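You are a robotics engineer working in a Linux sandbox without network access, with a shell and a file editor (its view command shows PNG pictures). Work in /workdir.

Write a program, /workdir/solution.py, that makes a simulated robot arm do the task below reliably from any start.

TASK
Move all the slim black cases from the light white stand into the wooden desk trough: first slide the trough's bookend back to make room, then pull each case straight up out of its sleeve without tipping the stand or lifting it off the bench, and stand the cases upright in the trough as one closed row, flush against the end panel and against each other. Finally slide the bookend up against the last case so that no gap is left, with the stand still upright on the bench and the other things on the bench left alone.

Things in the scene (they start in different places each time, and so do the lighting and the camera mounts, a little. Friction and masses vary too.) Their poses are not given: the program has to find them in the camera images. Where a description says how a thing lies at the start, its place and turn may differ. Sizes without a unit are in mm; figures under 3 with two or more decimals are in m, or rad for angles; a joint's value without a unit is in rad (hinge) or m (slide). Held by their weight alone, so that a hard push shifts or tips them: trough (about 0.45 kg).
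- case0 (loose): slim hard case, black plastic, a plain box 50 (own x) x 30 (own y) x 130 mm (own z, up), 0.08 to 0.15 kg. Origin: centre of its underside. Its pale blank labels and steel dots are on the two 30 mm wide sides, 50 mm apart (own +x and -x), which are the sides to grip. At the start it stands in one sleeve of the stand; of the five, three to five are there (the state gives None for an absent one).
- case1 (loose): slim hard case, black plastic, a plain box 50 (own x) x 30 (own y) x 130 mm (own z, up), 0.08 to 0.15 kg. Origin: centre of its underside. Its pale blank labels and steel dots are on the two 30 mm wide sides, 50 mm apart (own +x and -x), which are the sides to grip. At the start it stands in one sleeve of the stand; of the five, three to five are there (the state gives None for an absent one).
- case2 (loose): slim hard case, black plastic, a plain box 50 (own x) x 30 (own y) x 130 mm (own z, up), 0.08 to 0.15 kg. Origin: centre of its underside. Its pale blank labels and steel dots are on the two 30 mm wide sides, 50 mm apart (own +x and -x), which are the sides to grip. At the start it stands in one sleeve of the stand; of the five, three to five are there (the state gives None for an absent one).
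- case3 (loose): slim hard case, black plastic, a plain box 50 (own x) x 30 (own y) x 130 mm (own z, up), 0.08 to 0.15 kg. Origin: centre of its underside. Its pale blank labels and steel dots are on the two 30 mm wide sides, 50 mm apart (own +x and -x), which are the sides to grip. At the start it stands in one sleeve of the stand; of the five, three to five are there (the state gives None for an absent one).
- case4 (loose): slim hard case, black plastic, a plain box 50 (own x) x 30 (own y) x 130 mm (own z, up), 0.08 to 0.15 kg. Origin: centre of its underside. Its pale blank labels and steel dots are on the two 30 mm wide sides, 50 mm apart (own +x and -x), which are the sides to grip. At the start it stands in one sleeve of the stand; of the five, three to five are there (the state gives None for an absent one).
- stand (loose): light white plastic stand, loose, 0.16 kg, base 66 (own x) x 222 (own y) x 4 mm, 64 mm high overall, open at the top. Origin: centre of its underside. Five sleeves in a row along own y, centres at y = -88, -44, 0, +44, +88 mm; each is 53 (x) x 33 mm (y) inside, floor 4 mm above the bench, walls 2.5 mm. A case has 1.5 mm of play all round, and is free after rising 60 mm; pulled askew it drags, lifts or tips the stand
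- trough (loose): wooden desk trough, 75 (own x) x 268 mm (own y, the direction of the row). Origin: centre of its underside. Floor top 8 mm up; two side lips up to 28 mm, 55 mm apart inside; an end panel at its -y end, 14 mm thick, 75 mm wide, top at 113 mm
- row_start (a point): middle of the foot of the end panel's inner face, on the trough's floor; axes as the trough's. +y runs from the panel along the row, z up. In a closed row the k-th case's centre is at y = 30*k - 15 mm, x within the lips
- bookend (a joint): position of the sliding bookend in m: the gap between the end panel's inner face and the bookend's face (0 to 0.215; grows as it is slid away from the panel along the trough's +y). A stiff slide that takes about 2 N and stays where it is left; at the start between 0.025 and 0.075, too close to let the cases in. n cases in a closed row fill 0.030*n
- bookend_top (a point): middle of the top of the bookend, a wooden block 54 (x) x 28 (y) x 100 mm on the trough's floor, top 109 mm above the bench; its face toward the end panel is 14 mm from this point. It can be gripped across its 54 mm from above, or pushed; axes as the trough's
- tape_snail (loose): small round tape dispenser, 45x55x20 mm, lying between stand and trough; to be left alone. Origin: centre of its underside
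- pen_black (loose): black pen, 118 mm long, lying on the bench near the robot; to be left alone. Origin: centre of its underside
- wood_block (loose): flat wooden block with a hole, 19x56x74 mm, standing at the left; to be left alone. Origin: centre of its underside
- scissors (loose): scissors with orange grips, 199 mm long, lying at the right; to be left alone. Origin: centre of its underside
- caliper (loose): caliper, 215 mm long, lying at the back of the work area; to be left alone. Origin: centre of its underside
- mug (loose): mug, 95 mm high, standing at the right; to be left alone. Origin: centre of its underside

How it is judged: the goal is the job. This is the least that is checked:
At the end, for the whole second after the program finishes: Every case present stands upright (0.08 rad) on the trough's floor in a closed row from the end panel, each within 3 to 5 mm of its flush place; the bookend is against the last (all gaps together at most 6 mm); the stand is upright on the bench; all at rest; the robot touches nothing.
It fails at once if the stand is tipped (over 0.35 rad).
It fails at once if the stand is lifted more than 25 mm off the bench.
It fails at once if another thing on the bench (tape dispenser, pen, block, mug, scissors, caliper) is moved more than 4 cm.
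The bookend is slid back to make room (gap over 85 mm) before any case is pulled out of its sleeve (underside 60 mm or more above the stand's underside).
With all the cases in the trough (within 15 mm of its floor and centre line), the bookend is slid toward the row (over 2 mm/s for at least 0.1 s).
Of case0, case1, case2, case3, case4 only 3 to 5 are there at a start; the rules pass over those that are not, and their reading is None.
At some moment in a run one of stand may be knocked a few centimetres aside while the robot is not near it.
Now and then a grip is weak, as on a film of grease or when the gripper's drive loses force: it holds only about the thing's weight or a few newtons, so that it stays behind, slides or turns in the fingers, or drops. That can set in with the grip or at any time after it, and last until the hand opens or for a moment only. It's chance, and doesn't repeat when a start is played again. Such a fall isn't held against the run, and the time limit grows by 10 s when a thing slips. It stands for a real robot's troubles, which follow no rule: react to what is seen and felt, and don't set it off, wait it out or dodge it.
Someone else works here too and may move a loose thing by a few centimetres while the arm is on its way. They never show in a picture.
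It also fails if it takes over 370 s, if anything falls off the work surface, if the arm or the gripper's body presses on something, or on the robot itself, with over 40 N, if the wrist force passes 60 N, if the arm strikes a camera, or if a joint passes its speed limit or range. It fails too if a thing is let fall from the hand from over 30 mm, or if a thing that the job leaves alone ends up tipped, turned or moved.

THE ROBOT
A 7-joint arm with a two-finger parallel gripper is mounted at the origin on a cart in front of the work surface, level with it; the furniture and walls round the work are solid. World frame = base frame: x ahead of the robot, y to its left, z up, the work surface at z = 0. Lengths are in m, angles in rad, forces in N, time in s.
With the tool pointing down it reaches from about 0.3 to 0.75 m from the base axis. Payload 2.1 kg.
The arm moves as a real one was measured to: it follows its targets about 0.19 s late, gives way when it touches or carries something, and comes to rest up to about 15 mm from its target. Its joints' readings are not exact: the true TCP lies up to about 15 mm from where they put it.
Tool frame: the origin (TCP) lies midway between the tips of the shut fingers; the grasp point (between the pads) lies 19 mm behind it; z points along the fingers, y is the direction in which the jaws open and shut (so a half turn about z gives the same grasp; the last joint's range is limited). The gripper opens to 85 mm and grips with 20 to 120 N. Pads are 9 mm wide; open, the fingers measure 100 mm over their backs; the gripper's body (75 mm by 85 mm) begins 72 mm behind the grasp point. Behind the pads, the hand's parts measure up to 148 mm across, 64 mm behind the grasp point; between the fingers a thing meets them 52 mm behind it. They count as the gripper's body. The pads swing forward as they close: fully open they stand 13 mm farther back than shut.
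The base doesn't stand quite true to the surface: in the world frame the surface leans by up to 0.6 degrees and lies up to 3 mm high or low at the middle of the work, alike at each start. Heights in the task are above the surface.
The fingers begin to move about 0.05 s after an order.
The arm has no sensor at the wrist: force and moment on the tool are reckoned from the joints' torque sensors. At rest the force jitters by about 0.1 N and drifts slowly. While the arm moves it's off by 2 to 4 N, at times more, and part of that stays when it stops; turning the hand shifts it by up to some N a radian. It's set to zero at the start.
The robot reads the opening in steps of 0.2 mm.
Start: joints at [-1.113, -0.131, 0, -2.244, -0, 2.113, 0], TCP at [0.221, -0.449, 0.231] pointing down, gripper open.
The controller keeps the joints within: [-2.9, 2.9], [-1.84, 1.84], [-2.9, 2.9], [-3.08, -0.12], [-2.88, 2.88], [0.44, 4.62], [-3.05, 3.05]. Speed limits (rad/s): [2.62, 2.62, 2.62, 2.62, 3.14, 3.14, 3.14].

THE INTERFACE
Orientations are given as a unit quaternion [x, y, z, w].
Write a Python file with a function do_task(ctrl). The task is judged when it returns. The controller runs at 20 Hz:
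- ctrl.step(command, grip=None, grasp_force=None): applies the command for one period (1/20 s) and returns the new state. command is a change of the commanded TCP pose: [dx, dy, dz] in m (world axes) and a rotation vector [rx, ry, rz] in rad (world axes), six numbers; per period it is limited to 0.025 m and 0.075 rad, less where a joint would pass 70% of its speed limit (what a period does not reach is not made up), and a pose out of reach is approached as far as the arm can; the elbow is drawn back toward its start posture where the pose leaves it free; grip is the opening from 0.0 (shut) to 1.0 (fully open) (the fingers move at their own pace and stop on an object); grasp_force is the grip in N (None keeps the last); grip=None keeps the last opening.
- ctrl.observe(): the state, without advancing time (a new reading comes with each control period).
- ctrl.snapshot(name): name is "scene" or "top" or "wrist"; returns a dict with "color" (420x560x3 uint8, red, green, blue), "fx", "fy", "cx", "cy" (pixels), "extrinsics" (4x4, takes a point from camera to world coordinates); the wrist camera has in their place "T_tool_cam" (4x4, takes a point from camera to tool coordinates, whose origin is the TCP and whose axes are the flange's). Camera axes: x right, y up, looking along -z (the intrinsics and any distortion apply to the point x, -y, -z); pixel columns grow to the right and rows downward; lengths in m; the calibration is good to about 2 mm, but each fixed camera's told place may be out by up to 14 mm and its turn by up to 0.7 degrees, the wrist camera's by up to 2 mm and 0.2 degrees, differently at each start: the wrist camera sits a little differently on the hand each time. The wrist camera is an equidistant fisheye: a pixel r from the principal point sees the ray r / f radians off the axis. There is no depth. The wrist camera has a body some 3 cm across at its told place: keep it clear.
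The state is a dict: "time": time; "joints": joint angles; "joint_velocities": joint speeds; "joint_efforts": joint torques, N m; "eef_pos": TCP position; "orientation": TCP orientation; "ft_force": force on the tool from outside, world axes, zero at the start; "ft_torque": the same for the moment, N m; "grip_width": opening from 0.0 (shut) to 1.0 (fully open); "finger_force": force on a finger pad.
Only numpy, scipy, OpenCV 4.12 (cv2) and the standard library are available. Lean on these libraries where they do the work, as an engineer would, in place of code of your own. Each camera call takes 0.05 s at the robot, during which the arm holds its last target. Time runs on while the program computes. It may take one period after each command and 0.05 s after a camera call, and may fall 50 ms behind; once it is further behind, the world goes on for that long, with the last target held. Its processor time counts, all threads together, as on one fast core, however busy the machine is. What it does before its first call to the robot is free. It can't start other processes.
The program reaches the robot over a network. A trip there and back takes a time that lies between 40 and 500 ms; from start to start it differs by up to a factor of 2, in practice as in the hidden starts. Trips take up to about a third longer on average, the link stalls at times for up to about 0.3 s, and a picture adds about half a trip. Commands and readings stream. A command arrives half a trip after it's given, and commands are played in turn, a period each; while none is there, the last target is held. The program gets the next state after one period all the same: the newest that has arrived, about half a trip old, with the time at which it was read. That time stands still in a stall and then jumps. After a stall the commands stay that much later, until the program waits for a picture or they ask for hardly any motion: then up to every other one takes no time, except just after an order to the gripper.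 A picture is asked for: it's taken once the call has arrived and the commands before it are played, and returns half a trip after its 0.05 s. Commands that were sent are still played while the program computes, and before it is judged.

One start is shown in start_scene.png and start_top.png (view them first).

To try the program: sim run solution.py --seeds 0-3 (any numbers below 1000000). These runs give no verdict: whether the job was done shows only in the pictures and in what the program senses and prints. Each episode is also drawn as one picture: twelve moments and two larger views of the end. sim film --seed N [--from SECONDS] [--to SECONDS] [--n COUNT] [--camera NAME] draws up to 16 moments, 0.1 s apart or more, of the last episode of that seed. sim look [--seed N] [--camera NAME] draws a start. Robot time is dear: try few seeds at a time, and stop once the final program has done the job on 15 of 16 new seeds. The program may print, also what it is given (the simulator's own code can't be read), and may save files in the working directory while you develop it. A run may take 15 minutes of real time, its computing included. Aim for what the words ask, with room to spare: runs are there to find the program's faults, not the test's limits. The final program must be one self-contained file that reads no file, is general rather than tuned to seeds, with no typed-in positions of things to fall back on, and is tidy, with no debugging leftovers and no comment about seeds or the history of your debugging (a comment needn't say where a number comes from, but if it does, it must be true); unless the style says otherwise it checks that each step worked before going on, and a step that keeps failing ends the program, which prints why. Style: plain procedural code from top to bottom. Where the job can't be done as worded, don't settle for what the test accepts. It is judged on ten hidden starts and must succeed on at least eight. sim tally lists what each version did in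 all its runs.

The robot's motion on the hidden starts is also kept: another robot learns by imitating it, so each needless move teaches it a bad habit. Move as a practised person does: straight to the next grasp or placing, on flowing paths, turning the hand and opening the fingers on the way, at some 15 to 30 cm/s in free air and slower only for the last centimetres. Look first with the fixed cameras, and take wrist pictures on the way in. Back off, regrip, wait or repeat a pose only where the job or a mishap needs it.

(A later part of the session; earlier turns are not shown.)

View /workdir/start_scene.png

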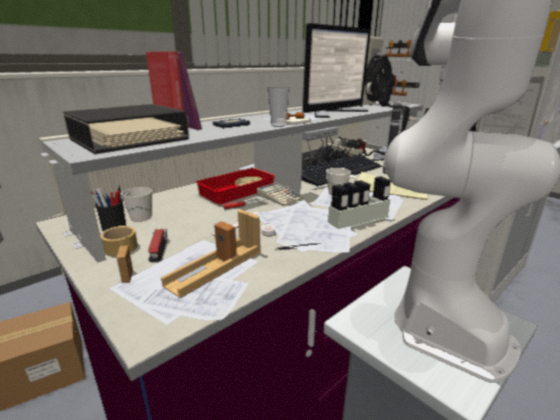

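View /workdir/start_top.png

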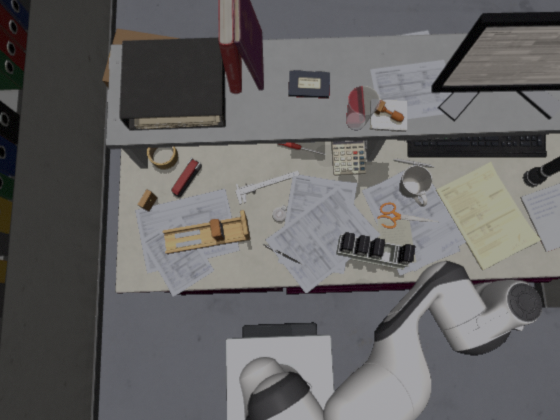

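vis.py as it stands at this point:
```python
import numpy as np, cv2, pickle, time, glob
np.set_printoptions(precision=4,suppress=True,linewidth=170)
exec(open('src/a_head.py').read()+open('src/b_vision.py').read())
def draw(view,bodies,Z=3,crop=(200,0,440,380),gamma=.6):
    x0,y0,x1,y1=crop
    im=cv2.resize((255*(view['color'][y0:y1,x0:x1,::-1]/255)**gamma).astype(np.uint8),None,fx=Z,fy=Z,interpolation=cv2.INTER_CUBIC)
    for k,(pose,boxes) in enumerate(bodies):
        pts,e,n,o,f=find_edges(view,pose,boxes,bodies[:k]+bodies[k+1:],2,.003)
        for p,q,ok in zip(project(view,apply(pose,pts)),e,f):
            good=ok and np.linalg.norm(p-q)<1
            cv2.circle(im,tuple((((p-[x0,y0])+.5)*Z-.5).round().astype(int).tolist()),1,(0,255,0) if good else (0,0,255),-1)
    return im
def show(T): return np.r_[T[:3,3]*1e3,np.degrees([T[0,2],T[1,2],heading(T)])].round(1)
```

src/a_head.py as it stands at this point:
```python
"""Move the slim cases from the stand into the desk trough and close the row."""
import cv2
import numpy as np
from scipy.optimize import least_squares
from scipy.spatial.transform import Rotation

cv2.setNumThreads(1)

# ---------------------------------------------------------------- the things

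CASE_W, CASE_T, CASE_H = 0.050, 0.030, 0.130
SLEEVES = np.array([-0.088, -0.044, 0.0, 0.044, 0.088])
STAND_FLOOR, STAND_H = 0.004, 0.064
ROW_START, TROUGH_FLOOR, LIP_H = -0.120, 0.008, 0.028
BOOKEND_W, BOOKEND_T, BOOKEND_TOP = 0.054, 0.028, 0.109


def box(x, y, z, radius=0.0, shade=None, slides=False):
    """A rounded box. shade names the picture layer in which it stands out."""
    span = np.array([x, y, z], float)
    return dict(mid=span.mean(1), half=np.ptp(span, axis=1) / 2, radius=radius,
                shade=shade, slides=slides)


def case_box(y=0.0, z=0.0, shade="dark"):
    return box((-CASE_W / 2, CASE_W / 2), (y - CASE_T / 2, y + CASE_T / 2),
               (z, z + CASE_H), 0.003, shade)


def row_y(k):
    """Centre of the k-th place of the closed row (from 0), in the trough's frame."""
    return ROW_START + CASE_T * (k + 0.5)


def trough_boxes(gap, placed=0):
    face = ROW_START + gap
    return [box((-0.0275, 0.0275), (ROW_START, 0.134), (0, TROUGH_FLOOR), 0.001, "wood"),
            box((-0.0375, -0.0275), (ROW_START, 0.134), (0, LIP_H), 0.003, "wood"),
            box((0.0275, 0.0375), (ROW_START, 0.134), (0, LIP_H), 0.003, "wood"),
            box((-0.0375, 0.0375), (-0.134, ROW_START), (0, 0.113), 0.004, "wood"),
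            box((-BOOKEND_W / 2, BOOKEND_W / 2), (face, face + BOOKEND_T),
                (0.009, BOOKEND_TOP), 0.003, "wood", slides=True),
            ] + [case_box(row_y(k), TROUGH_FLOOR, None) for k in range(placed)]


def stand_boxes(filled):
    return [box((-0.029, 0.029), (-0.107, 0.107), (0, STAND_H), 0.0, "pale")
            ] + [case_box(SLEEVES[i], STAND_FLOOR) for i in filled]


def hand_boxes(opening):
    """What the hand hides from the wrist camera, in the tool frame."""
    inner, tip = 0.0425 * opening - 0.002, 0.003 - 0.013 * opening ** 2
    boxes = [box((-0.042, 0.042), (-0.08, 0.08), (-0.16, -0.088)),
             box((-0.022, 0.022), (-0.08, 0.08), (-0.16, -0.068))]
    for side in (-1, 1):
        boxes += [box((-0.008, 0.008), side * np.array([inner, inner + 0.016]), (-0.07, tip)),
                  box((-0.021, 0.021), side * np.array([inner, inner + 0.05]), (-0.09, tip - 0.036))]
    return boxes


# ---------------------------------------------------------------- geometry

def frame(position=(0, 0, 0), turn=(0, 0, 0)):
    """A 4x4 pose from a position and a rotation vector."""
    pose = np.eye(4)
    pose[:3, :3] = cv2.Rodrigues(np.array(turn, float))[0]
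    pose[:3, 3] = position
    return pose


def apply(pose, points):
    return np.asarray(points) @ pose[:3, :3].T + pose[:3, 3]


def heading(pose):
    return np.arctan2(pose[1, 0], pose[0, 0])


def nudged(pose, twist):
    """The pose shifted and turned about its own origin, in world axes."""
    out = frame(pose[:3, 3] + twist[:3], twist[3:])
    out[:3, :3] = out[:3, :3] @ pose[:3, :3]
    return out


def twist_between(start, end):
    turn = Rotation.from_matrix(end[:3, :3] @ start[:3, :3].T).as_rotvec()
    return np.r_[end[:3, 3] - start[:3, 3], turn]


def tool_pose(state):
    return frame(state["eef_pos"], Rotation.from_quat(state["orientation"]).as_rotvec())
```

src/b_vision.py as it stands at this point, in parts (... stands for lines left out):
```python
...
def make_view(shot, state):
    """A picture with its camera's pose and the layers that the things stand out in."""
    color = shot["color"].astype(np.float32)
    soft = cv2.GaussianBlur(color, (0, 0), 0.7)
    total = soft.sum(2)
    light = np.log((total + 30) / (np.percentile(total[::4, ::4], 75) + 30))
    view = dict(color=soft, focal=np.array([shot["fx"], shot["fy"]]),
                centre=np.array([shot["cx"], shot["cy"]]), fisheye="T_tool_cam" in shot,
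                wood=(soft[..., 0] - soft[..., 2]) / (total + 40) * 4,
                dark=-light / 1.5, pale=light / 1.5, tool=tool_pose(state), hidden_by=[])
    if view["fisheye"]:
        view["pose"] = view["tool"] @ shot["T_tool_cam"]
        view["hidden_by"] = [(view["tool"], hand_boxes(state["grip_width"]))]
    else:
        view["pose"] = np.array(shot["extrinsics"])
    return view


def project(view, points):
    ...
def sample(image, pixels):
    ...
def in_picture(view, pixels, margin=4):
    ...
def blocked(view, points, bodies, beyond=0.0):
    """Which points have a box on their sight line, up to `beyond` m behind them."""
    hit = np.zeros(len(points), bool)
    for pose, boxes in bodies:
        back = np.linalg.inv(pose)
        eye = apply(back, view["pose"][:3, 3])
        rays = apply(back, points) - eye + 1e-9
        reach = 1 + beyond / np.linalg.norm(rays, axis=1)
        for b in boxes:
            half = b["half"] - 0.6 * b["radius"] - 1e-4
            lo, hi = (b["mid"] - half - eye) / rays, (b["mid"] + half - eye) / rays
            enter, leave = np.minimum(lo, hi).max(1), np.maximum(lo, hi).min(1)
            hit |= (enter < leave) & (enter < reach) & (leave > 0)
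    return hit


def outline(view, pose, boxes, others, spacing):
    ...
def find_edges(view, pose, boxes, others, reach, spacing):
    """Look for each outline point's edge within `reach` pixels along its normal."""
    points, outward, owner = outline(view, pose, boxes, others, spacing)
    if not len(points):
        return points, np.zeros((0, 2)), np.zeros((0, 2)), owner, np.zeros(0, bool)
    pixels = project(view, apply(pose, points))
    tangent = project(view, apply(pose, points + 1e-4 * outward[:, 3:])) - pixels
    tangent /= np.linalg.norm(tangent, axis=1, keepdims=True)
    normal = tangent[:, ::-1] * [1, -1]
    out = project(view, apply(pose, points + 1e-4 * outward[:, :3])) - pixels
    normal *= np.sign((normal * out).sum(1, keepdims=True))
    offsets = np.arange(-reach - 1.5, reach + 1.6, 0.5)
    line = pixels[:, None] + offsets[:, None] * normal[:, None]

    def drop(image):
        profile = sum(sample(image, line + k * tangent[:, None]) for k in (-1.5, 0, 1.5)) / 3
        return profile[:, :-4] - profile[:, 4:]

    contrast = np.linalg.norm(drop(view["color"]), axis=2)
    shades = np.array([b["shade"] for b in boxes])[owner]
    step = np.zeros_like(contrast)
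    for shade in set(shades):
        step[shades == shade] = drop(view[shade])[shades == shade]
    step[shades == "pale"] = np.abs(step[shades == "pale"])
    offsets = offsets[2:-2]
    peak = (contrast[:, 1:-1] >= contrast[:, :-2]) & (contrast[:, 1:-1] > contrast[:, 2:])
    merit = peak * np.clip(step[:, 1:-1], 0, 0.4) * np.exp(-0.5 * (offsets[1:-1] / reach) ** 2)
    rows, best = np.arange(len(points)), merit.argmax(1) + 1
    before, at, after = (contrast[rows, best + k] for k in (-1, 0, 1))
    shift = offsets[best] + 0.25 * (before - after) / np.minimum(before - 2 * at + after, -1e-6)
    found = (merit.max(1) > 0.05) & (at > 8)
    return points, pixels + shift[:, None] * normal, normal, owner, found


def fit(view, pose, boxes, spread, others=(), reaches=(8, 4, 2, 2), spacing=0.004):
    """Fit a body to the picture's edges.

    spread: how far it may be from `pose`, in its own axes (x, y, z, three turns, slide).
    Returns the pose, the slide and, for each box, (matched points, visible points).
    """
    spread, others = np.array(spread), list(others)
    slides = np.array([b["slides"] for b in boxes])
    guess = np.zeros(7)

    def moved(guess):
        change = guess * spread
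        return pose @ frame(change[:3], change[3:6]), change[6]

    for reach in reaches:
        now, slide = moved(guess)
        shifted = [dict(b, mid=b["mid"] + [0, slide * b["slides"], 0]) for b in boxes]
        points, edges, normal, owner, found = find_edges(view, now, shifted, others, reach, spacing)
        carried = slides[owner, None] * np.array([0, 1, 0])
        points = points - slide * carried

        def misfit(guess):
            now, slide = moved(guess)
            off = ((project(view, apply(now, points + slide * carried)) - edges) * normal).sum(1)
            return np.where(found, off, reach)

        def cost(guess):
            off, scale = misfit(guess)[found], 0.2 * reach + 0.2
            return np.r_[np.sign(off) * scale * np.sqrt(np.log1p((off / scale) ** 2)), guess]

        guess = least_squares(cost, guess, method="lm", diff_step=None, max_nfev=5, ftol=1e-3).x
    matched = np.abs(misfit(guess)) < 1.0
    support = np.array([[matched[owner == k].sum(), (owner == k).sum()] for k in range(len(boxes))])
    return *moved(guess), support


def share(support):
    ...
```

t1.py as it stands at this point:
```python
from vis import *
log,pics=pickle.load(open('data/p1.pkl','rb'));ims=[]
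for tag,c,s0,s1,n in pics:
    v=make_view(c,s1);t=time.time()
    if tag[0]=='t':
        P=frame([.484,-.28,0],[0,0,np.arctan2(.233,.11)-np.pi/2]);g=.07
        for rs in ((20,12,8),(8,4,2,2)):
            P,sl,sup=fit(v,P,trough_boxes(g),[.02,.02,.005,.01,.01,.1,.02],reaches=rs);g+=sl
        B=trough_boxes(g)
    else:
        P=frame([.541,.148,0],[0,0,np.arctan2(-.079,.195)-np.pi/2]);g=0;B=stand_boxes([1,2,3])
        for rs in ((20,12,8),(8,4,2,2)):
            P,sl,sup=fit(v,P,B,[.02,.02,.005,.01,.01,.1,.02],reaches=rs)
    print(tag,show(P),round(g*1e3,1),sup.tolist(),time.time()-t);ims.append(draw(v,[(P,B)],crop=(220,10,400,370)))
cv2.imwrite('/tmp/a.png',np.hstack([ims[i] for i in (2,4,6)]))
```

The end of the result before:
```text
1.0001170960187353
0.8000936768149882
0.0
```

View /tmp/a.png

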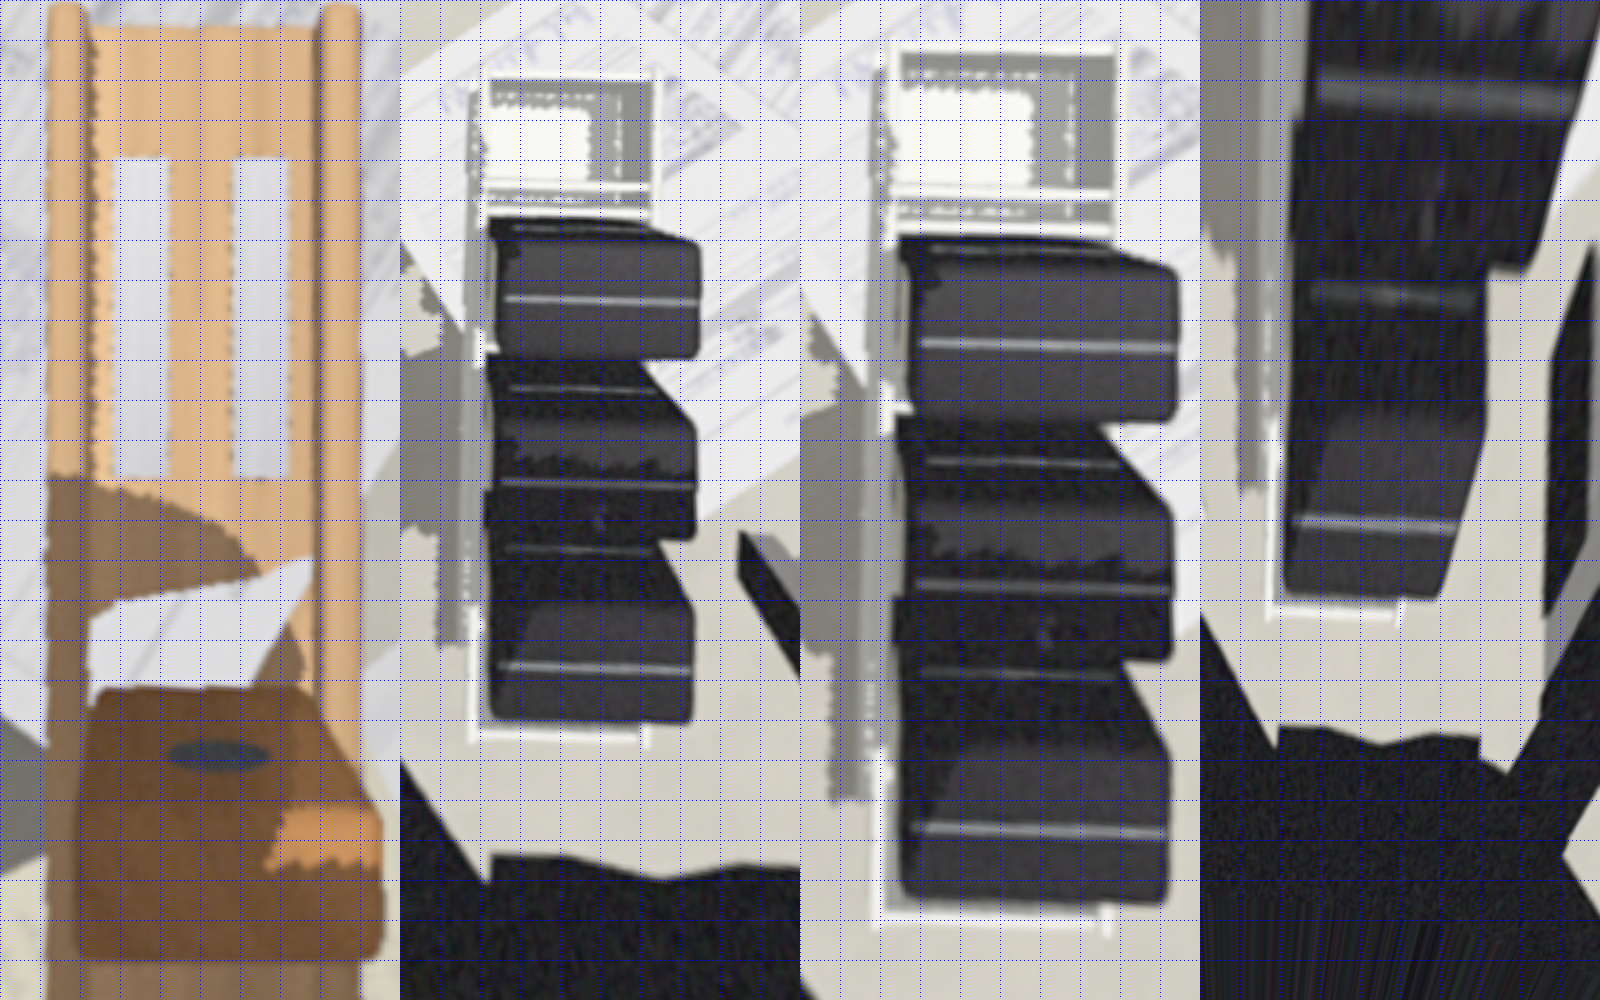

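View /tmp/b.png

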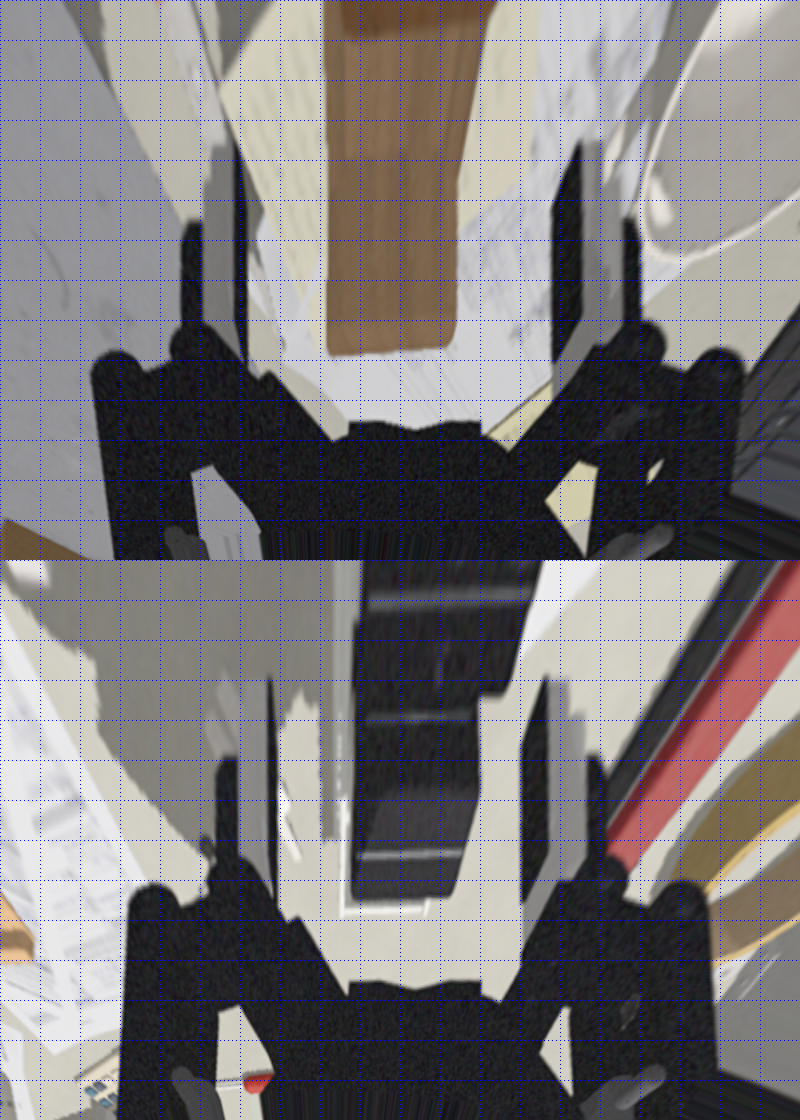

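```bash
cd /workdir; python3 - <<'E'
s=open('src/a_head.py').read()
a=s.index('def box(');b=s.index('# ---------------------------------------------------------------- geometry')
s=s[:a]+'''def box(x, y, z, radius=0.0, shade=None, lines=(), slides=False):
    """A rounded box. Its outline shows in the picture layer `shade`; `lines` are pale lines on it."""
    span = np.array([x, y, z], float)
    return dict(mid=span.mean(1), half=np.ptp(span, axis=1) / 2, radius=radius,
                shade=shade, lines=np.reshape(lines, (-1, 2, 3)), slides=slides)


def case_box(y=0.0, z=0.0):
    seams = [[(-0.021, y + dy, z + dz), (0.021, y + dy, z + dz)]
             for dy, dz in ((0, CASE_H), (-CASE_T / 2, CASE_LID), (CASE_T / 2, CASE_LID))]
    return box((-CASE_W / 2, CASE_W / 2), (y - CASE_T / 2, y + CASE_T / 2),
               (z, z + CASE_H), 0.003, "dark", seams)


def row_y(k):
    """Centre of the k-th place of the closed row (from 0), in the trough's frame."""
    return ROW_START + CASE_T * (k + 0.5)


def row_boxes(count):
    return [case_box(row_y(k), TROUGH_FLOOR) for k in range(count)]


def trough_boxes(gap):
    """Bookend, end panel, floor, two lips and the two steel strips in the floor."""
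    face = ROW_START + gap
    boxes = [box((-BOOKEND_W / 2, BOOKEND_W / 2), (face, face + BOOKEND_T),
                 (0.009, BOOKEND_TOP), 0.003, "wood", slides=True),
             box((-0.0375, 0.0375), (-0.134, ROW_START), (0, 0.113), 0.004, "wood"),
             box((-0.032, 0.032), (ROW_START, 0.134), (0, TROUGH_FLOOR), 0.001, "wood")]
    for side in (np.array([1, 1]), np.array([-1, -1])):
        boxes += [box(side * (0.0275, 0.0375), (ROW_START, 0.134), (0, LIP_H), 0.003, "wood"),
                  box(side * (0.008, 0.022), (0.0205, 0.101), (0.0079, 0.0082), 0.0, "steel")]
    return boxes


def stand_boxes(filled):
    """The stand, then the case in each of the filled sleeves."""
    rim = [[(x, -0.106, STAND_H), (x, 0.106, STAND_H)] for x in (-0.02775, 0.02775)]
    rim += [[(-0.025, y + dy, STAND_H), (0.025, y + dy, STAND_H)]
            for y in SLEEVES for dy in (-0.01775, 0.01775)]
    return [box((-0.029, 0.029), (-0.107, 0.107), (0, STAND_H), lines=rim)
            ] + [case_box(SLEEVES[i], STAND_FLOOR) for i in filled]


def hand_boxes(opening):
    """What the hand hides from the wrist camera, in the tool frame."""
    inner, tip = JAW_SPAN / 2 * opening - 0.002, 0.002 - 0.013 * opening ** 2
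    boxes = [box((-0.006, 0.0), (-0.09, 0.09), (-0.16, -0.081))]
    for side in (np.array([1, 1]), np.array([-1, -1])):
        boxes += [box((-0.006, 0.005), side * (inner, inner + 0.022), (-0.08, tip)),
                  box((-0.006, 0.0), side * (inner - 0.010, inner + 0.05), (-0.09, tip - 0.042))]
    return boxes


'''+s[b:]
s=s.replace("CASE_W, CASE_T, CASE_H = 0.050, 0.030, 0.130","CASE_W, CASE_T, CASE_H, CASE_LID = 0.050, 0.030, 0.130, 0.104").replace("0.028, 0.109\n","0.028, 0.109\nJAW_SPAN, PAD_BEHIND_TCP = 0.085, 0.019\n")
open('src/a_head.py','w').write(s)
E
cat > src/b_vision.py <<'E'
# ---------------------------------------------------------------- pictures

def make_view(shot, state):
    """A picture with its camera's pose and the layers that the things stand out in."""
    color = cv2.GaussianBlur(shot["color"].astype(np.float32), (0, 0), 0.7)
    red, green, blue = cv2.split(color)
    total = red + green + blue
    wood = 4 * (red - blue) / (total + 40)
    light = np.log((total + 30) / (np.percentile(total[::4, ::4], 75) + 30)).astype(np.float32)
    view = dict(color=color, wood=wood, steel=-wood, dark=-light / 1.5, line=light,
                focal=np.array([shot["fx"], shot["fy"]]), centre=np.array([shot["cx"], shot["cy"]]),
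                fisheye="T_tool_cam" in shot, tool=tool_pose(state), hand=[])
    if view["fisheye"]:
        view["pose"] = view["tool"] @ shot["T_tool_cam"]
        view["hand"] = [(view["tool"], hand_boxes(state["grip_width"]))]
    else:
        view["pose"] = np.array(shot["extrinsics"])
    return view


def project(view, points):
    local = (points - view["pose"][:3, 3]) @ (view["pose"][:3, :3] * [1, -1, -1])
    if view["fisheye"]:
        off_axis = np.hypot(local[..., 0], local[..., 1]) + 1e-12
        scale = np.arctan2(off_axis, local[..., 2]) / off_axis
    else:
        scale = 1 / local[..., 2]
    return local[..., :2] * scale[..., None] * view["focal"] + view["centre"]


def sample(image, pixels):
    return cv2.remap(image, pixels.astype(np.float32), None, cv2.INTER_LINEAR)


def blocked(view, points, bodies, beyond=0.0):
    """Which points have a box on their sight line, up to `beyond` m behind them."""
    hit = np.zeros(len(points), bool)
    for pose, boxes in bodies:
        if boxes:
            back = np.linalg.inv(pose)
            eye = apply(back, view["pose"][:3, 3])
            rays = apply(back, points) - eye + 1e-9
            mid = np.array([b["mid"] - eye for b in boxes]).T[..., None]
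            half = np.array([b["half"] - 0.3 * b["radius"] for b in boxes]).T[..., None]
            lo, hi = (mid - half) / rays.T[:, None], (mid + half) / rays.T[:, None]
            enter, leave = np.minimum(lo, hi).max(0), np.maximum(lo, hi).min(0)
            reach = 1 + beyond / np.linalg.norm(rays, axis=1)
            hit |= ((enter < leave) & (enter < reach) & (leave > 0)).any(0)
    return hit


def silhouette(b, eye):
    """The edges that bound a rounded box seen from `eye`, as (start, end, outward)."""
    core, eye = b["half"] - b["radius"], eye - b["mid"]
    for along, i, j in ((0, 1, 2), (1, 2, 0), (2, 0, 1)):
        for si, sj in ((1, 1), (1, -1), (-1, 1), (-1, -1)):
            if (si * eye[i] > core[i]) != (sj * eye[j] > core[j]):
                mid, half, out = np.zeros((3, 3))
                mid[i], mid[j], half[along] = si * core[i], sj * core[j], core[along]
                out[i], out[j] = eye[j] - mid[j], mid[i] - eye[i]
                out *= np.sign(si * out[i] + sj * out[j]) / np.hypot(out[i], out[j])
                mid += b["mid"] + b["radius"] * out
                yield mid - half, mid + half, out


def outline(view, pose, boxes, others, spacing):
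    """Visible points, `spacing` pixels apart, on a body's silhouettes and lines.

    Returns their places, edge directions and outward directions in the body's frame,
    the number of the box each belongs to, and the layer it shows in.
    """
    eye = apply(np.linalg.inv(pose), view["pose"][:3, 3])
    edges = []
    for k, b in enumerate(boxes):
        if b["shade"]:
            edges += [(*edge, k, b["shade"]) for edge in silhouette(b, eye)]
        edges += [(*line, np.zeros(3), k, "line") for line in b["lines"]]
    start, end, out, owner, shade = map(np.array, zip(*edges))
    length = np.linalg.norm(project(view, apply(pose, end)) - project(view, apply(pose, start)), axis=1)
    count = np.minimum(length / spacing + 0.5, 100).astype(int)
    part = np.concatenate([(np.arange(n) + 0.5) / max(n, 1) for n in count])
    start, end, out, owner, shade = (np.repeat(a, count, 0) for a in (start, end, out, owner, shade))
    points = start + part[:, None] * (end - start)

    bodies = [(pose, boxes), *others, *view["hand"]]
    pixels, size = project(view, apply(pose, points)), view["line"].shape[::-1]
    outside = apply(pose, points + 0.002 * out)
    keep = np.all((pixels > 6) & (pixels < np.subtract(size, 6)), axis=1)
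    keep &= ~blocked(view, outside, bodies, -0.004)
    keep &= ~blocked(view, apply(pose, points - 0.002 * out), bodies, -0.015)
    # An edge does not show against its own colour. The bookend is darker than the trough.
    still = ~np.array([b["slides"] for b in boxes])[owner]
    alike = [(p, [b for b in bs if b["shade"] == "wood"]) for p, bs in bodies]
    keep &= ~((shade == "wood") & still & blocked(view, outside, alike, 1.0))
    alike = [(p, [b for b in bs if b["shade"] == "dark"]) for p, bs in bodies] + view["hand"]
    keep &= ~((shade == "dark") & blocked(view, outside, alike, 1.0))
    return points[keep], (end - start)[keep], out[keep], owner[keep], shade[keep]


def find_edges(view, pose, boxes, others, reach):
    """Look for each outline point's edge within `reach` pixels along its normal."""
    points, along, out, owner, shade = outline(view, pose, boxes, others, 4)
    if not len(points):
        return points, np.zeros((0, 2)), np.zeros((0, 2)), owner, np.zeros(0, bool)
    pixels = project(view, apply(pose, points))
    tangent = project(view, apply(pose, points + 1e-3 * along)) - pixels
    tangent /= np.linalg.norm(tangent, axis=1, keepdims=True)
    normal = tangent[:, ::-1] * [1, -1]
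    normal[((project(view, apply(pose, points + 1e-4 * out)) - pixels) * normal).sum(1) < 0] *= -1
    offsets = np.arange(-reach - 2.5, reach + 2.6, 0.5)
    across = pixels[:, None] + offsets[:, None] * normal[:, None]

    def profile(layer, rows):
        return sum(sample(view[layer], across[rows] + k * tangent[rows, None]) for k in (-1, 1)) / 2

    offsets = offsets[4:-4]
    step, contrast = np.zeros((2, len(points), len(offsets)))
    for layer in set(shade):
        rows = shade == layer
        level = profile(layer, rows)
        if layer == "line":
            step[rows] = level[:, 4:-4] - np.maximum(level[:, :-8], level[:, 8:])
            contrast[rows] = level[:, 4:-4] - (level[:, :-8] + level[:, 8:]) / 2
        else:
            color = profile("color", rows)
            step[rows] = level[:, 2:-6] - level[:, 6:-2]
            contrast[rows] = np.linalg.norm(color[:, 2:-6] - color[:, 6:-2], axis=2)
    peak = (contrast[:, 1:-1] >= contrast[:, :-2]) & (contrast[:, 1:-1] > contrast[:, 2:])
    merit = peak * np.clip(step[:, 1:-1], 0, 0.4) * np.exp(-0.5 * (offsets[1:-1] / reach) ** 2)
    rows, best = np.arange(len(points)), merit.argmax(1) + 1
    before, at, after = (contrast[rows, best + k] for k in (-1, 0, 1))
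    found = merit.max(1) > 0.04
    shift = offsets[best] + found * 0.25 * (before - after) / np.minimum(before - 2 * at + after, -1e-6)
    return points, pixels + shift[:, None] * normal, normal, owner, found


def fit(view, pose, boxes, spread, others=(), reaches=(6, 3, 2)):
    """Fit a body to the picture's edges.

    spread: how far it may be from `pose`, in its own axes (x, y, z, three turns, slide).
    Returns the pose, the slide and, for each box, (matched points, visible points).
    """
    slides = np.array([b["slides"] for b in boxes])
    guess = np.zeros(7)

    def moved(guess):
        change = guess * spread
        return pose @ frame(change[:3], change[3:6]), change[6]

    for reach in reaches:
        now, slide = moved(guess)
        shifted = [dict(b, mid=b["mid"] + [0, slide * b["slides"], 0]) for b in boxes]
        points, edges, normal, owner, found = find_edges(view, now, shifted, others, reach)
        carried = slides[owner, None] * np.array([0, 1, 0])
        points = points - slide * carried

        def misfit(guess):
            now, slide = moved(guess)
            return ((project(view, apply(now, points + slide * carried)) - edges) * normal).sum(1)

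        def cost(guess):
            off = misfit(guess)[found] / (0.25 * reach)
            return np.r_[np.sign(off) * np.sqrt(np.log1p(off ** 2)) / reach, guess]

        guess = least_squares(cost, guess, method="lm", max_nfev=4, ftol=1e-2).x
    matched = found & (np.abs(misfit(guess)) < 1.2)
    support = [np.bincount(owner, weights, len(boxes)) for weights in (matched, None)]
    return *moved(guess), np.transpose(support)


def share(support):
    matched, visible = np.reshape(support, (-1, 2)).sum(0)
    return matched / max(visible, 10)


def likeness(view, shade):
    """How much each pixel looks like wood or like a case, from -1 to 1; 0 where the hand is."""
    if shade == "wood":
        layer = (view["wood"] - np.median(view["wood"][::4, ::4]) - 0.4) / 0.25
    else:
        layer = (view["dark"] - 0.45) / 0.25 - 2 * np.clip(view["wood"] - 0.4, 0, 1)
    layer = np.clip(layer, -1, 1)
    corners = np.array(np.meshgrid(*[(-1, 1)] * 3)).reshape(3, -1).T
    for pose, boxes in view["hand"]:
        for b in boxes:
            pixels = project(view, apply(pose, b["mid"] + corners * b["half"]))
            cv2.fillConvexPoly(layer, cv2.convexHull(pixels.astype(np.int32)), 0)
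    return layer


def score_maps(view, shade, poses, boxes, extent, cell):
    """Slide a body over the bench from each of the poses and score its outline at each shift.

    Yields, for each pose, a map over x and y shifts of up to `extent` in steps of `cell`.
    """
    layer, eye, centre = likeness(view, shade), view["pose"][:3, 3], poses[0][:3, 3]
    shifts = np.round(np.divide(extent, cell)).astype(int)
    margin = int(0.17 / cell)
    x, y = np.meshgrid(*(np.arange(-n - margin, n + margin + 1) * cell for n in shifts), indexing="ij")
    heights = np.array([0.015, 0.06, 0.095, 0.128])
    planes = [sample(layer, project(view, centre + np.dstack([x, y, np.full_like(x, z)]))) for z in heights]
    rows, columns = 2 * shifts + 1
    for pose in poses:
        points, _, out, _, shades = outline(dict(view, hand=[]), pose, boxes, (), 8 if view["fisheye"] else 4)
        points, out = points[shades == shade], out[shades == shade]
        score = np.zeros((rows, columns), np.float32)
        for sign in (1, -1):
            world = apply(pose, points - sign * 0.005 * out)
            level = np.abs(world[:, 2:] - centre[2] - heights).argmin(1)
            world = eye + (world - eye) * ((centre[2] + heights[level] - eye[2]) / (world[:, 2] - eye[2]))[:, None]
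            cells = np.clip(np.round((world - centre)[:, :2] / cell), -margin, margin).astype(int) + margin
            for k, (i, j) in zip(level, cells):
                score += sign * planes[k][i:i + rows, j:j + columns]
        yield score / (2 * max(len(points), 1))


def search(view, shade, pose, boxes, extent, turns, cell=0.003):
    """The best place for a body within `extent` of `pose`, turned by one of `turns`, and its score."""
    poses = [nudged(pose, [0, 0, 0, 0, 0, turn]) for turn in turns]
    scores = np.array(list(score_maps(view, shade, poses, boxes, extent, cell)))
    k, *at = np.unravel_index(scores.argmax(), scores.shape)
    shift = (at - np.array(scores.shape[1:]) // 2) * cell
    return nudged(poses[k], [*shift, 0, 0, 0, 0]), scores.max()


E
sed -i 's/,2,.003)/,2)/' vis.py
cat > t1.py <<'E'
from vis import *
log,pics=pickle.load(open('data/p1.pkl','rb'));ims=[]
for tag,c,s0,s1,n in pics:
    t=time.time();v=make_view(c,s1);t1=time.time()
    if tag[0]=='t':
        P=frame([.464,-.25,0],[0,0,np.arctan2(.233,.11)-np.pi/2]);g=.06;B=trough_boxes(g);sh='wood'
    else:
        P=frame([.521,.118,0],[0,0,np.arctan2(-.079,.195)-np.pi/2]);g=0;B=stand_boxes([1,2,3]);sh='dark'
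    P,sc=search(v,sh,P,B,(.06,.06),np.arange(-4,5)*.06);t2=time.time();print(show(P),sc)
    P,sl,sup=fit(v,P,B,[.005,.005,.006,.012,.012,.05,.01],reaches=(8,4,3,2));g+=sl
    if tag[0]=='t':B=trough_boxes(g)
    print(tag,show(P),round(g*1e3,1),sup.astype(int).tolist(),np.diff([t,t1,t2,time.time()]));ims.append(draw(v,[(P,B)],crop=(220,10,400,370)))
cv2.imwrite('/tmp/a.png',np.hstack([ims[i] for i in (2,4,6)]))
E
OMP_NUM_THREADS=1 python3 t1.py
```

View /tmp/a.png

```text
[ 494.  -280.     0.     0.     0.   -21.8] 0.78433526
t_moving [ 493.1 -283.5    4.7   -0.4    1.   -21.8] 61.7 [[38, 39], [41, 42], [13, 13], [49, 49], [42, 42], [58, 58], [42, 42]] [0.0079 0.0302 0.0309]
[ 488.  -283.     0.     0.     0.   -21.8] 0.7383448
t0 [ 486.9 -285.8    5.9   -0.4    1.2  -20.7] 61.7 [[47, 49], [41, 42], [13, 13], [49, 49], [42, 42], [58, 58], [44, 44]] [0.0057 0.0293 0.0304]
[ 488.  -283.     0.     0.     0.   -21.8] 0.68422645
t1 [ 486.8 -285.1    5.8   -0.5    0.9  -20.7] 62.1 [[53, 59], [25, 28], [15, 15], [53, 54], [50, 50], [66, 66], [50, 50]] [0.0058 0.0271 0.0328]
[ 548.   160.     0.     0.     0.  -112.1] 0.84473914
s0 [ 548.1  158.5    5.1   -1.2    0.3 -111.5] 0.0 [[67, 111], [34, 36], [34, 36], [36, 45]] [0.0037 0.018  0.0222]
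[ 545.   160.     0.     0.     0.  -112.1] 0.8138008
s1 [ 546.8  159.4    5.5   -1.1    0.2 -111.4] 0.0 [[62, 132], [43, 45], [35, 46], [30, 54]] [0.0033 0.019  0.0246]
[ 482.  -286.     0.     0.     0.   -21.8] 0.5420609
t2 [ 484.  -283.6    5.8   -0.5    1.1  -20.8] 60.9 [[29, 41], [7, 7], [9, 10], [45, 45], [31, 31], [45, 45], [31, 31]] [0.0033 0.0239 0.0264]
[ 494.  -259.     0.     0.     0.   -21.8] 0.31420663
t3 [ 494.  -257.4    6.     0.5    0.   -20.8] 59.5 [[16, 41], [1, 10], [0, 0], [28, 28], [2, 3], [11, 16], [0, 0]] [0.0032 0.0267 0.0253]
```

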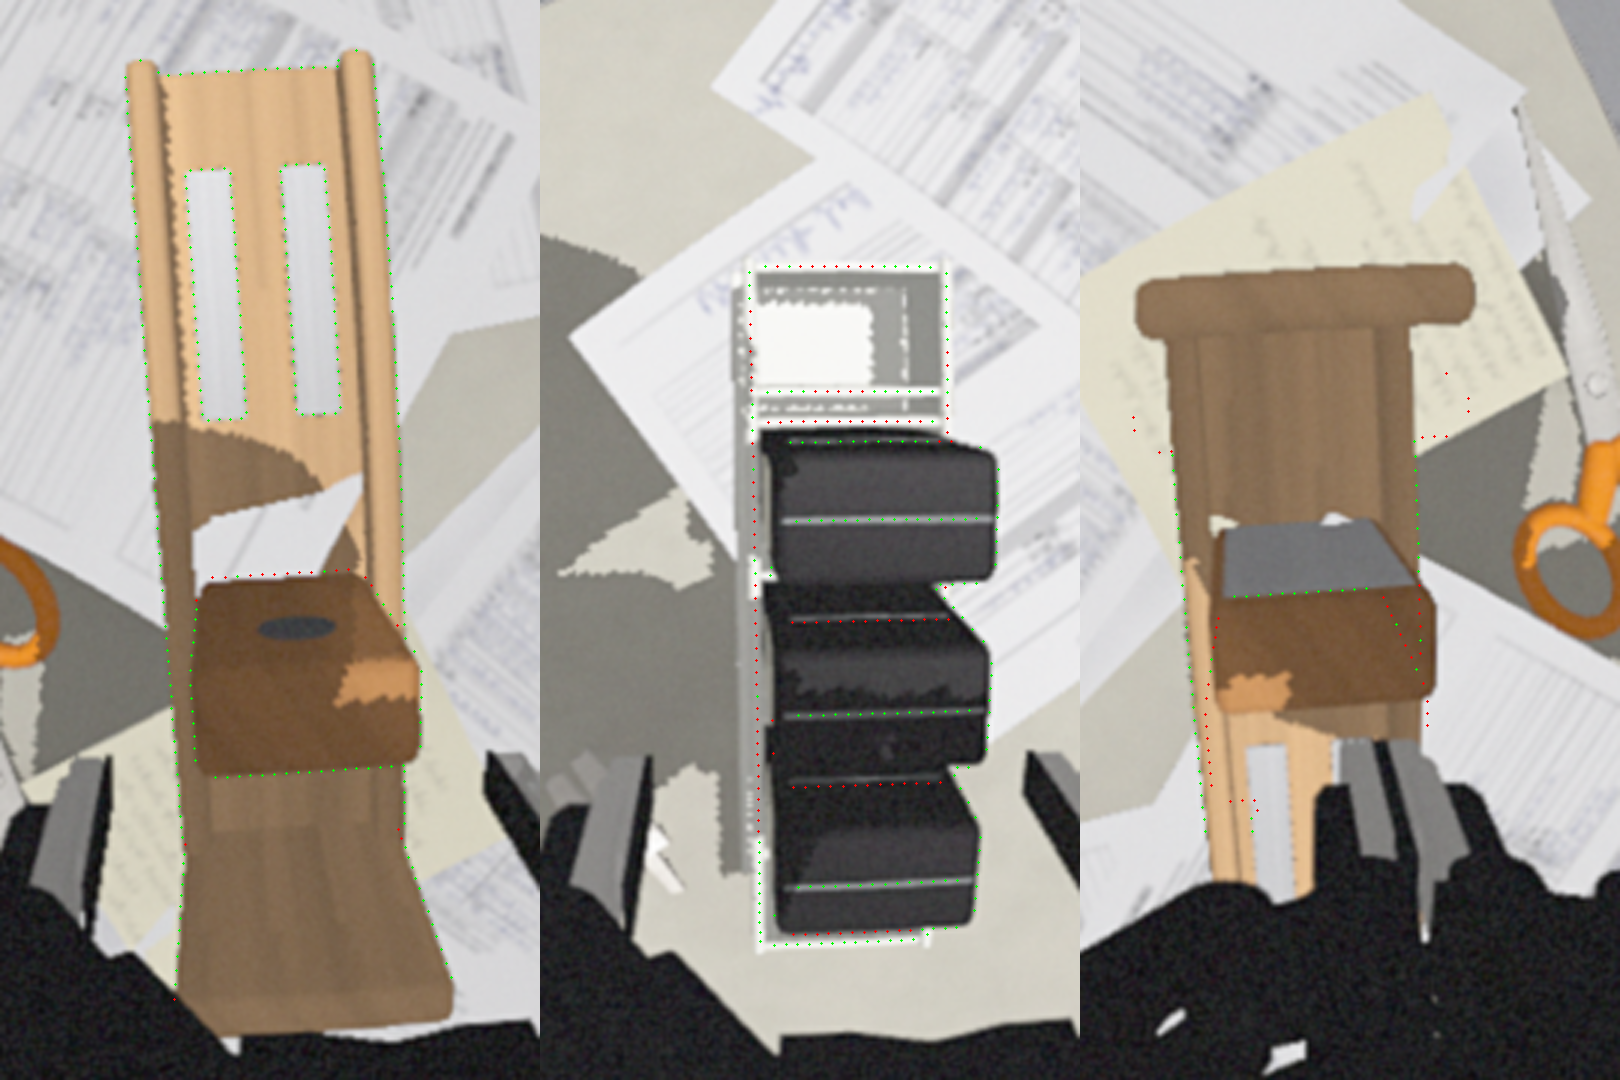

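```bash
cd /workdir; sed -i 's/0.130, 0.104/0.130, 0.102/' src/a_head.py; cat > src/c_locate.py <<'E'
# ---------------------------------------------------------------- finding the things

def survey_trough(top):
    """The trough's rough pose from the top camera."""
    boxes = trough_boxes(0.05)
    pose, score = search(top, "wood", frame(WORK_CENTRE), boxes, WORK_EXTENT,
                         np.arange(0, np.pi, 0.09), 0.005)
    if score < 0.25:
        return None
    ends = []
    for turn in (0, np.pi):
        end, _ = search(top, "wood", nudged(pose, [0, 0, 0, 0, 0, turn]), boxes,
                        (0.03, 0.03), np.arange(-2, 3) * 0.035)
        # The steel strips lie in the open half; the bookend and the panel are all wood.
        x, y = np.meshgrid((-0.015, 0.015), np.linspace(0.03, 0.09, 12))
        strips = np.dstack([x, y, np.full_like(x, TROUGH_FLOOR)])
        wood = [sample(top["wood"], project(top, apply(end, strips * [1, side, 1]))).mean() for side in (1, -1)]
        ends.append((wood[1] - wood[0], end))
    return max(ends, key=lambda end: end[0])[1]


def filled_sleeves(view, stand):
    """How much the place of each sleeve's case looks like a case, from -1 to 1."""
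    x, y = np.meshgrid(np.linspace(-0.017, 0.017, 5), (-0.006, 0.006))
    tops = np.array([np.c_[x.ravel(), y.ravel() + at, np.full(x.size, STAND_FLOOR + CASE_H)] for at in SLEEVES])
    return sample(likeness(view, "dark"), project(view, apply(stand, tops))).mean(1)


def survey_stand(top):
    """The rough pose of the row of cases from the top camera, and the sleeves that are filled."""
    cell, best = 0.004, (-np.inf, None)
    poses = [frame(WORK_CENTRE, (0, 0, turn)) for turn in np.arange(0, np.pi, 0.07)]
    for pose, single in zip(poses, score_maps(top, "dark", poses, stand_boxes([2]), WORK_EXTENT, cell)):
        single = np.maximum(single, 0.1)
        row = sum(shift(single, -y * pose[:2, 1] / cell, order=0) for y in SLEEVES)
        at = np.unravel_index(row.argmax(), row.shape)
        if row[at] > best[0]:
            best = row[at], nudged(pose, [*(at - np.array(row.shape) // 2) * cell, 0, 0, 0, 0])
    pose = best[1]
    for _ in range(2):
        filled = np.flatnonzero(filled_sleeves(top, pose) > 0).tolist()
        if not filled:
            return None, []
        pose, _ = search(top, "dark", pose, stand_boxes(filled), (0.02, 0.02), np.arange(-3, 4) * 0.035, 0.002)
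    return pose, filled


E
sed -i 's/^from scipy.optimize/from scipy.ndimage import shift\nfrom scipy.optimize/; s/^JAW_SPAN.*/&\nWORK_CENTRE, WORK_EXTENT = (0.49, 0.0, 0.0), (0.18, 0.42)  # the bench within reach/' src/a_head.py
sed -i "s/+open('src\/b_vision.py').read()/&+open('src\/c_locate.py').read()/" vis.py
sed -i 's/    shift = offsets\[best\]/    offset = offsets[best]/; s/pixels + shift\[:, None\]/pixels + offset[:, None]/; s/    shift = (at - np/    offset = (at - np/; s/\[\*shift, 0/[*offset, 0/' src/b_vision.py
cat > t3.py <<'E'
from vis import *
import sys
d=pickle.load(open('data/start_0.pkl','rb'));ims=[]
for i in range(int(sys.argv[1]),int(sys.argv[2])):
    c=dict(d['top'],color=cv2.imread('pics/look_%d.png'%i)[:,:,::-1]);v=make_view(c,d['s']);t=time.time()
    T=survey_trough(v);t1=time.time();S,f=survey_stand(v);t2=time.time()
    print(i,show(T) if T is not None else None,show(S) if f else None,f,filled_sleeves(v,S).round(2) if f else '',round(t1-t,2),round(t2-t1,2))
    im=c['color'][:,:,::-1].copy()
    if T is not None:
        for p in project(v,apply(T,outline(v,T,trough_boxes(.05)[:2],(),1)[0])): im[int(p[1]+.5),int(p[0]+.5)]=(0,255,0)
    if f:
        for k in range(5): cv2.circle(im,tuple(project(v,apply(S,[0,SLEEVES[k],.134])).round().astype(int).tolist()),2,(0,255,0) if k in f else (0,0,255),-1)
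    ims.append(im[120:310,100:480])
cv2.imwrite('/tmp/a.png',np.vstack([np.hstack(ims[i:i+4]) for i in range(0,len(ims),4)]))
E
OMP_NUM_THREADS=1 python3 t3.py 6 30
```

View /tmp/a.png

```text
6 [500. -83.   0.   0.   0. -17.] [408.  322.    0.    0.    0.   36.1] [0, 1, 2, 3] [ 1.  1.  1.  1. -1.] 0.11 0.11
7 [505.  181.    0.    0.    0.   -7.8] [ 562.  -260.     0.     0.     0.    42.1] [0, 1, 2, 3, 4] [0.89 0.85 0.85 0.67 0.85] 0.11 0.11
8 [ 523.  -180.     0.     0.     0.    -8.7] [562.  216.    0.    0.    0.  170.5] [0, 2, 4] [ 0.48 -0.72  0.32 -0.96  0.17] 0.11 0.1
9 [550.  155.    0.    0.    0.  -11.8] [ 518.  -216.     0.     0.     0.   152.4] [0, 1, 2, 4] [ 0.96  0.98  0.98 -0.82  0.99] 0.11 0.1
10 [ 467.  -229.     0.     0.     0.    19.5] [516.  110.    0.    0.    0.   66.2] [0, 1, 2] [ 0.99  0.96  0.92 -0.82 -0.86] 0.1 0.1
11 [575.  214.    0.    0.    0.    9.2] [ 484.  -146.     0.     0.     0.    24.1] [0, 1, 3, 4] [ 0.83  0.77 -0.99  0.64  0.62] 0.11 0.11
12 [ 528.  -160.     0.     0.     0.    -9.8] [470.  182.    0.    0.    0.  118.3] [0, 2, 3] [ 0.48 -1.    0.35  0.31 -1.  ] 0.12 0.09
13 [ 385.  -292.     0.     0.     0.   -23.3] [462.  128.    0.    0.    0.   60.2] [0, 1, 2, 3] [ 1.   1.   1.   1.  -0.9] 0.12 0.11
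14 [456. 305.   0.   0.   0. -17.] [ 582.  -164.     0.     0.     0.   144.4] [0, 1, 2, 3, 4] [0.89 0.94 0.93 0.88 0.83] 0.11 0.11
15 [513.  178.    0.    0.    0.   -9.8] [ 598.  -202.     0.     0.     0.   142.4] [2, 3, 4] [-0.99 -0.99  0.23  0.25  0.22] 0.1 0.1
16 [485.  303.    0.    0.    0.   15.5] [ 450.  -216.     0.     0.     0.   136.4] [0, 1, 2, 3, 4] [1.   0.99 0.99 1.   1.  ] 0.11 0.11
17 [515.  -59.    0.    0.    0.  -25.3] [430.  250.    0.    0.    0.   20.1] [1, 3, 4] [-0.98  0.06 -0.96  0.2   0.25] 0.12 0.1
18 [540.  147.    0.    0.    0.   -7.8] [ 496.  -170.     0.     0.     0.    80.2] [0, 3, 4] [ 0.98 -0.48 -0.88  0.83  0.78] 0.1 0.11
19 [ 487.  -271.     0.     0.     0.    -4.7] [478. 238.   0.   0.   0.  16.] [0, 1, 2, 3, 4] [0.33 0.36 0.37 0.39 0.42] 0.11 0.11
20 [ 527.  -107.     0.     0.     0.    18.6] [484.  202.    0.    0.    0.  172.5] [0, 2, 4] [ 1.   -0.71  1.   -0.96  0.95] 0.11 0.11
21 [447.  210.    0.    0.    0.   22.6] [ 514.  -132.     0.     0.     0.   126.3] [1, 2, 3, 4] [-0.95  0.97  0.95  0.91  0.86] 0.11 0.11
22 [452. 130.   0.   0.   0.   2.] [ 500.  -202.     0.     0.     0.   146.4] [0, 1] [ 1.    0.96 -0.99 -0.16 -0.12] 0.11 0.1
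23 [ 461.  -237.     0.     0.     0.   -20.1] [538. 290.   0.   0.   0.  12.] [0, 1, 2] [ 0.25  0.3   0.32 -0.88 -0.92] 0.11 0.11
24 [433.  142.    0.    0.    0.    5.2] [ 498. -196.    0.    0.    0.    2.] [1, 2, 3, 4] [-0.83  0.99  0.98  0.97  0.93] 0.11 0.11
25 [ 583. -141.    0.    0.    0.  -15.] [534.  284.    0.    0.    0.   58.2] [0, 1, 2, 3, 4] [1. 1. 1. 1. 1.] 0.11 0.11
26 [445. 259.   0.   0.   0.   0.] [ 528.  -108.     0.     0.     0.    44.1] [0, 1, 2, 4] [ 0.87  0.82  0.39 -0.91  0.3 ] 0.11 0.1
27 [ 443. -108.    0.    0.    0.    0.] [458.  154.    0.    0.    0.   70.2] [0, 1, 3] [ 0.53  0.57 -0.68  0.62 -0.92] 0.11 0.11
28 [ 390.  -188.     0.     0.     0.     7.2] [602.  100.    0.    0.    0.   20.1] [0, 1, 3, 4] [ 0.67  0.71 -0.97  0.71  0.71] 0.11 0.11
29 [537.  275.    0.    0.    0.   -9.8] [ 436.  -156.     0.     0.     0.   158.4] [0, 2, 4] [ 0.97 -0.93  1.   -0.85  1.  ] 0.11 0.11
```

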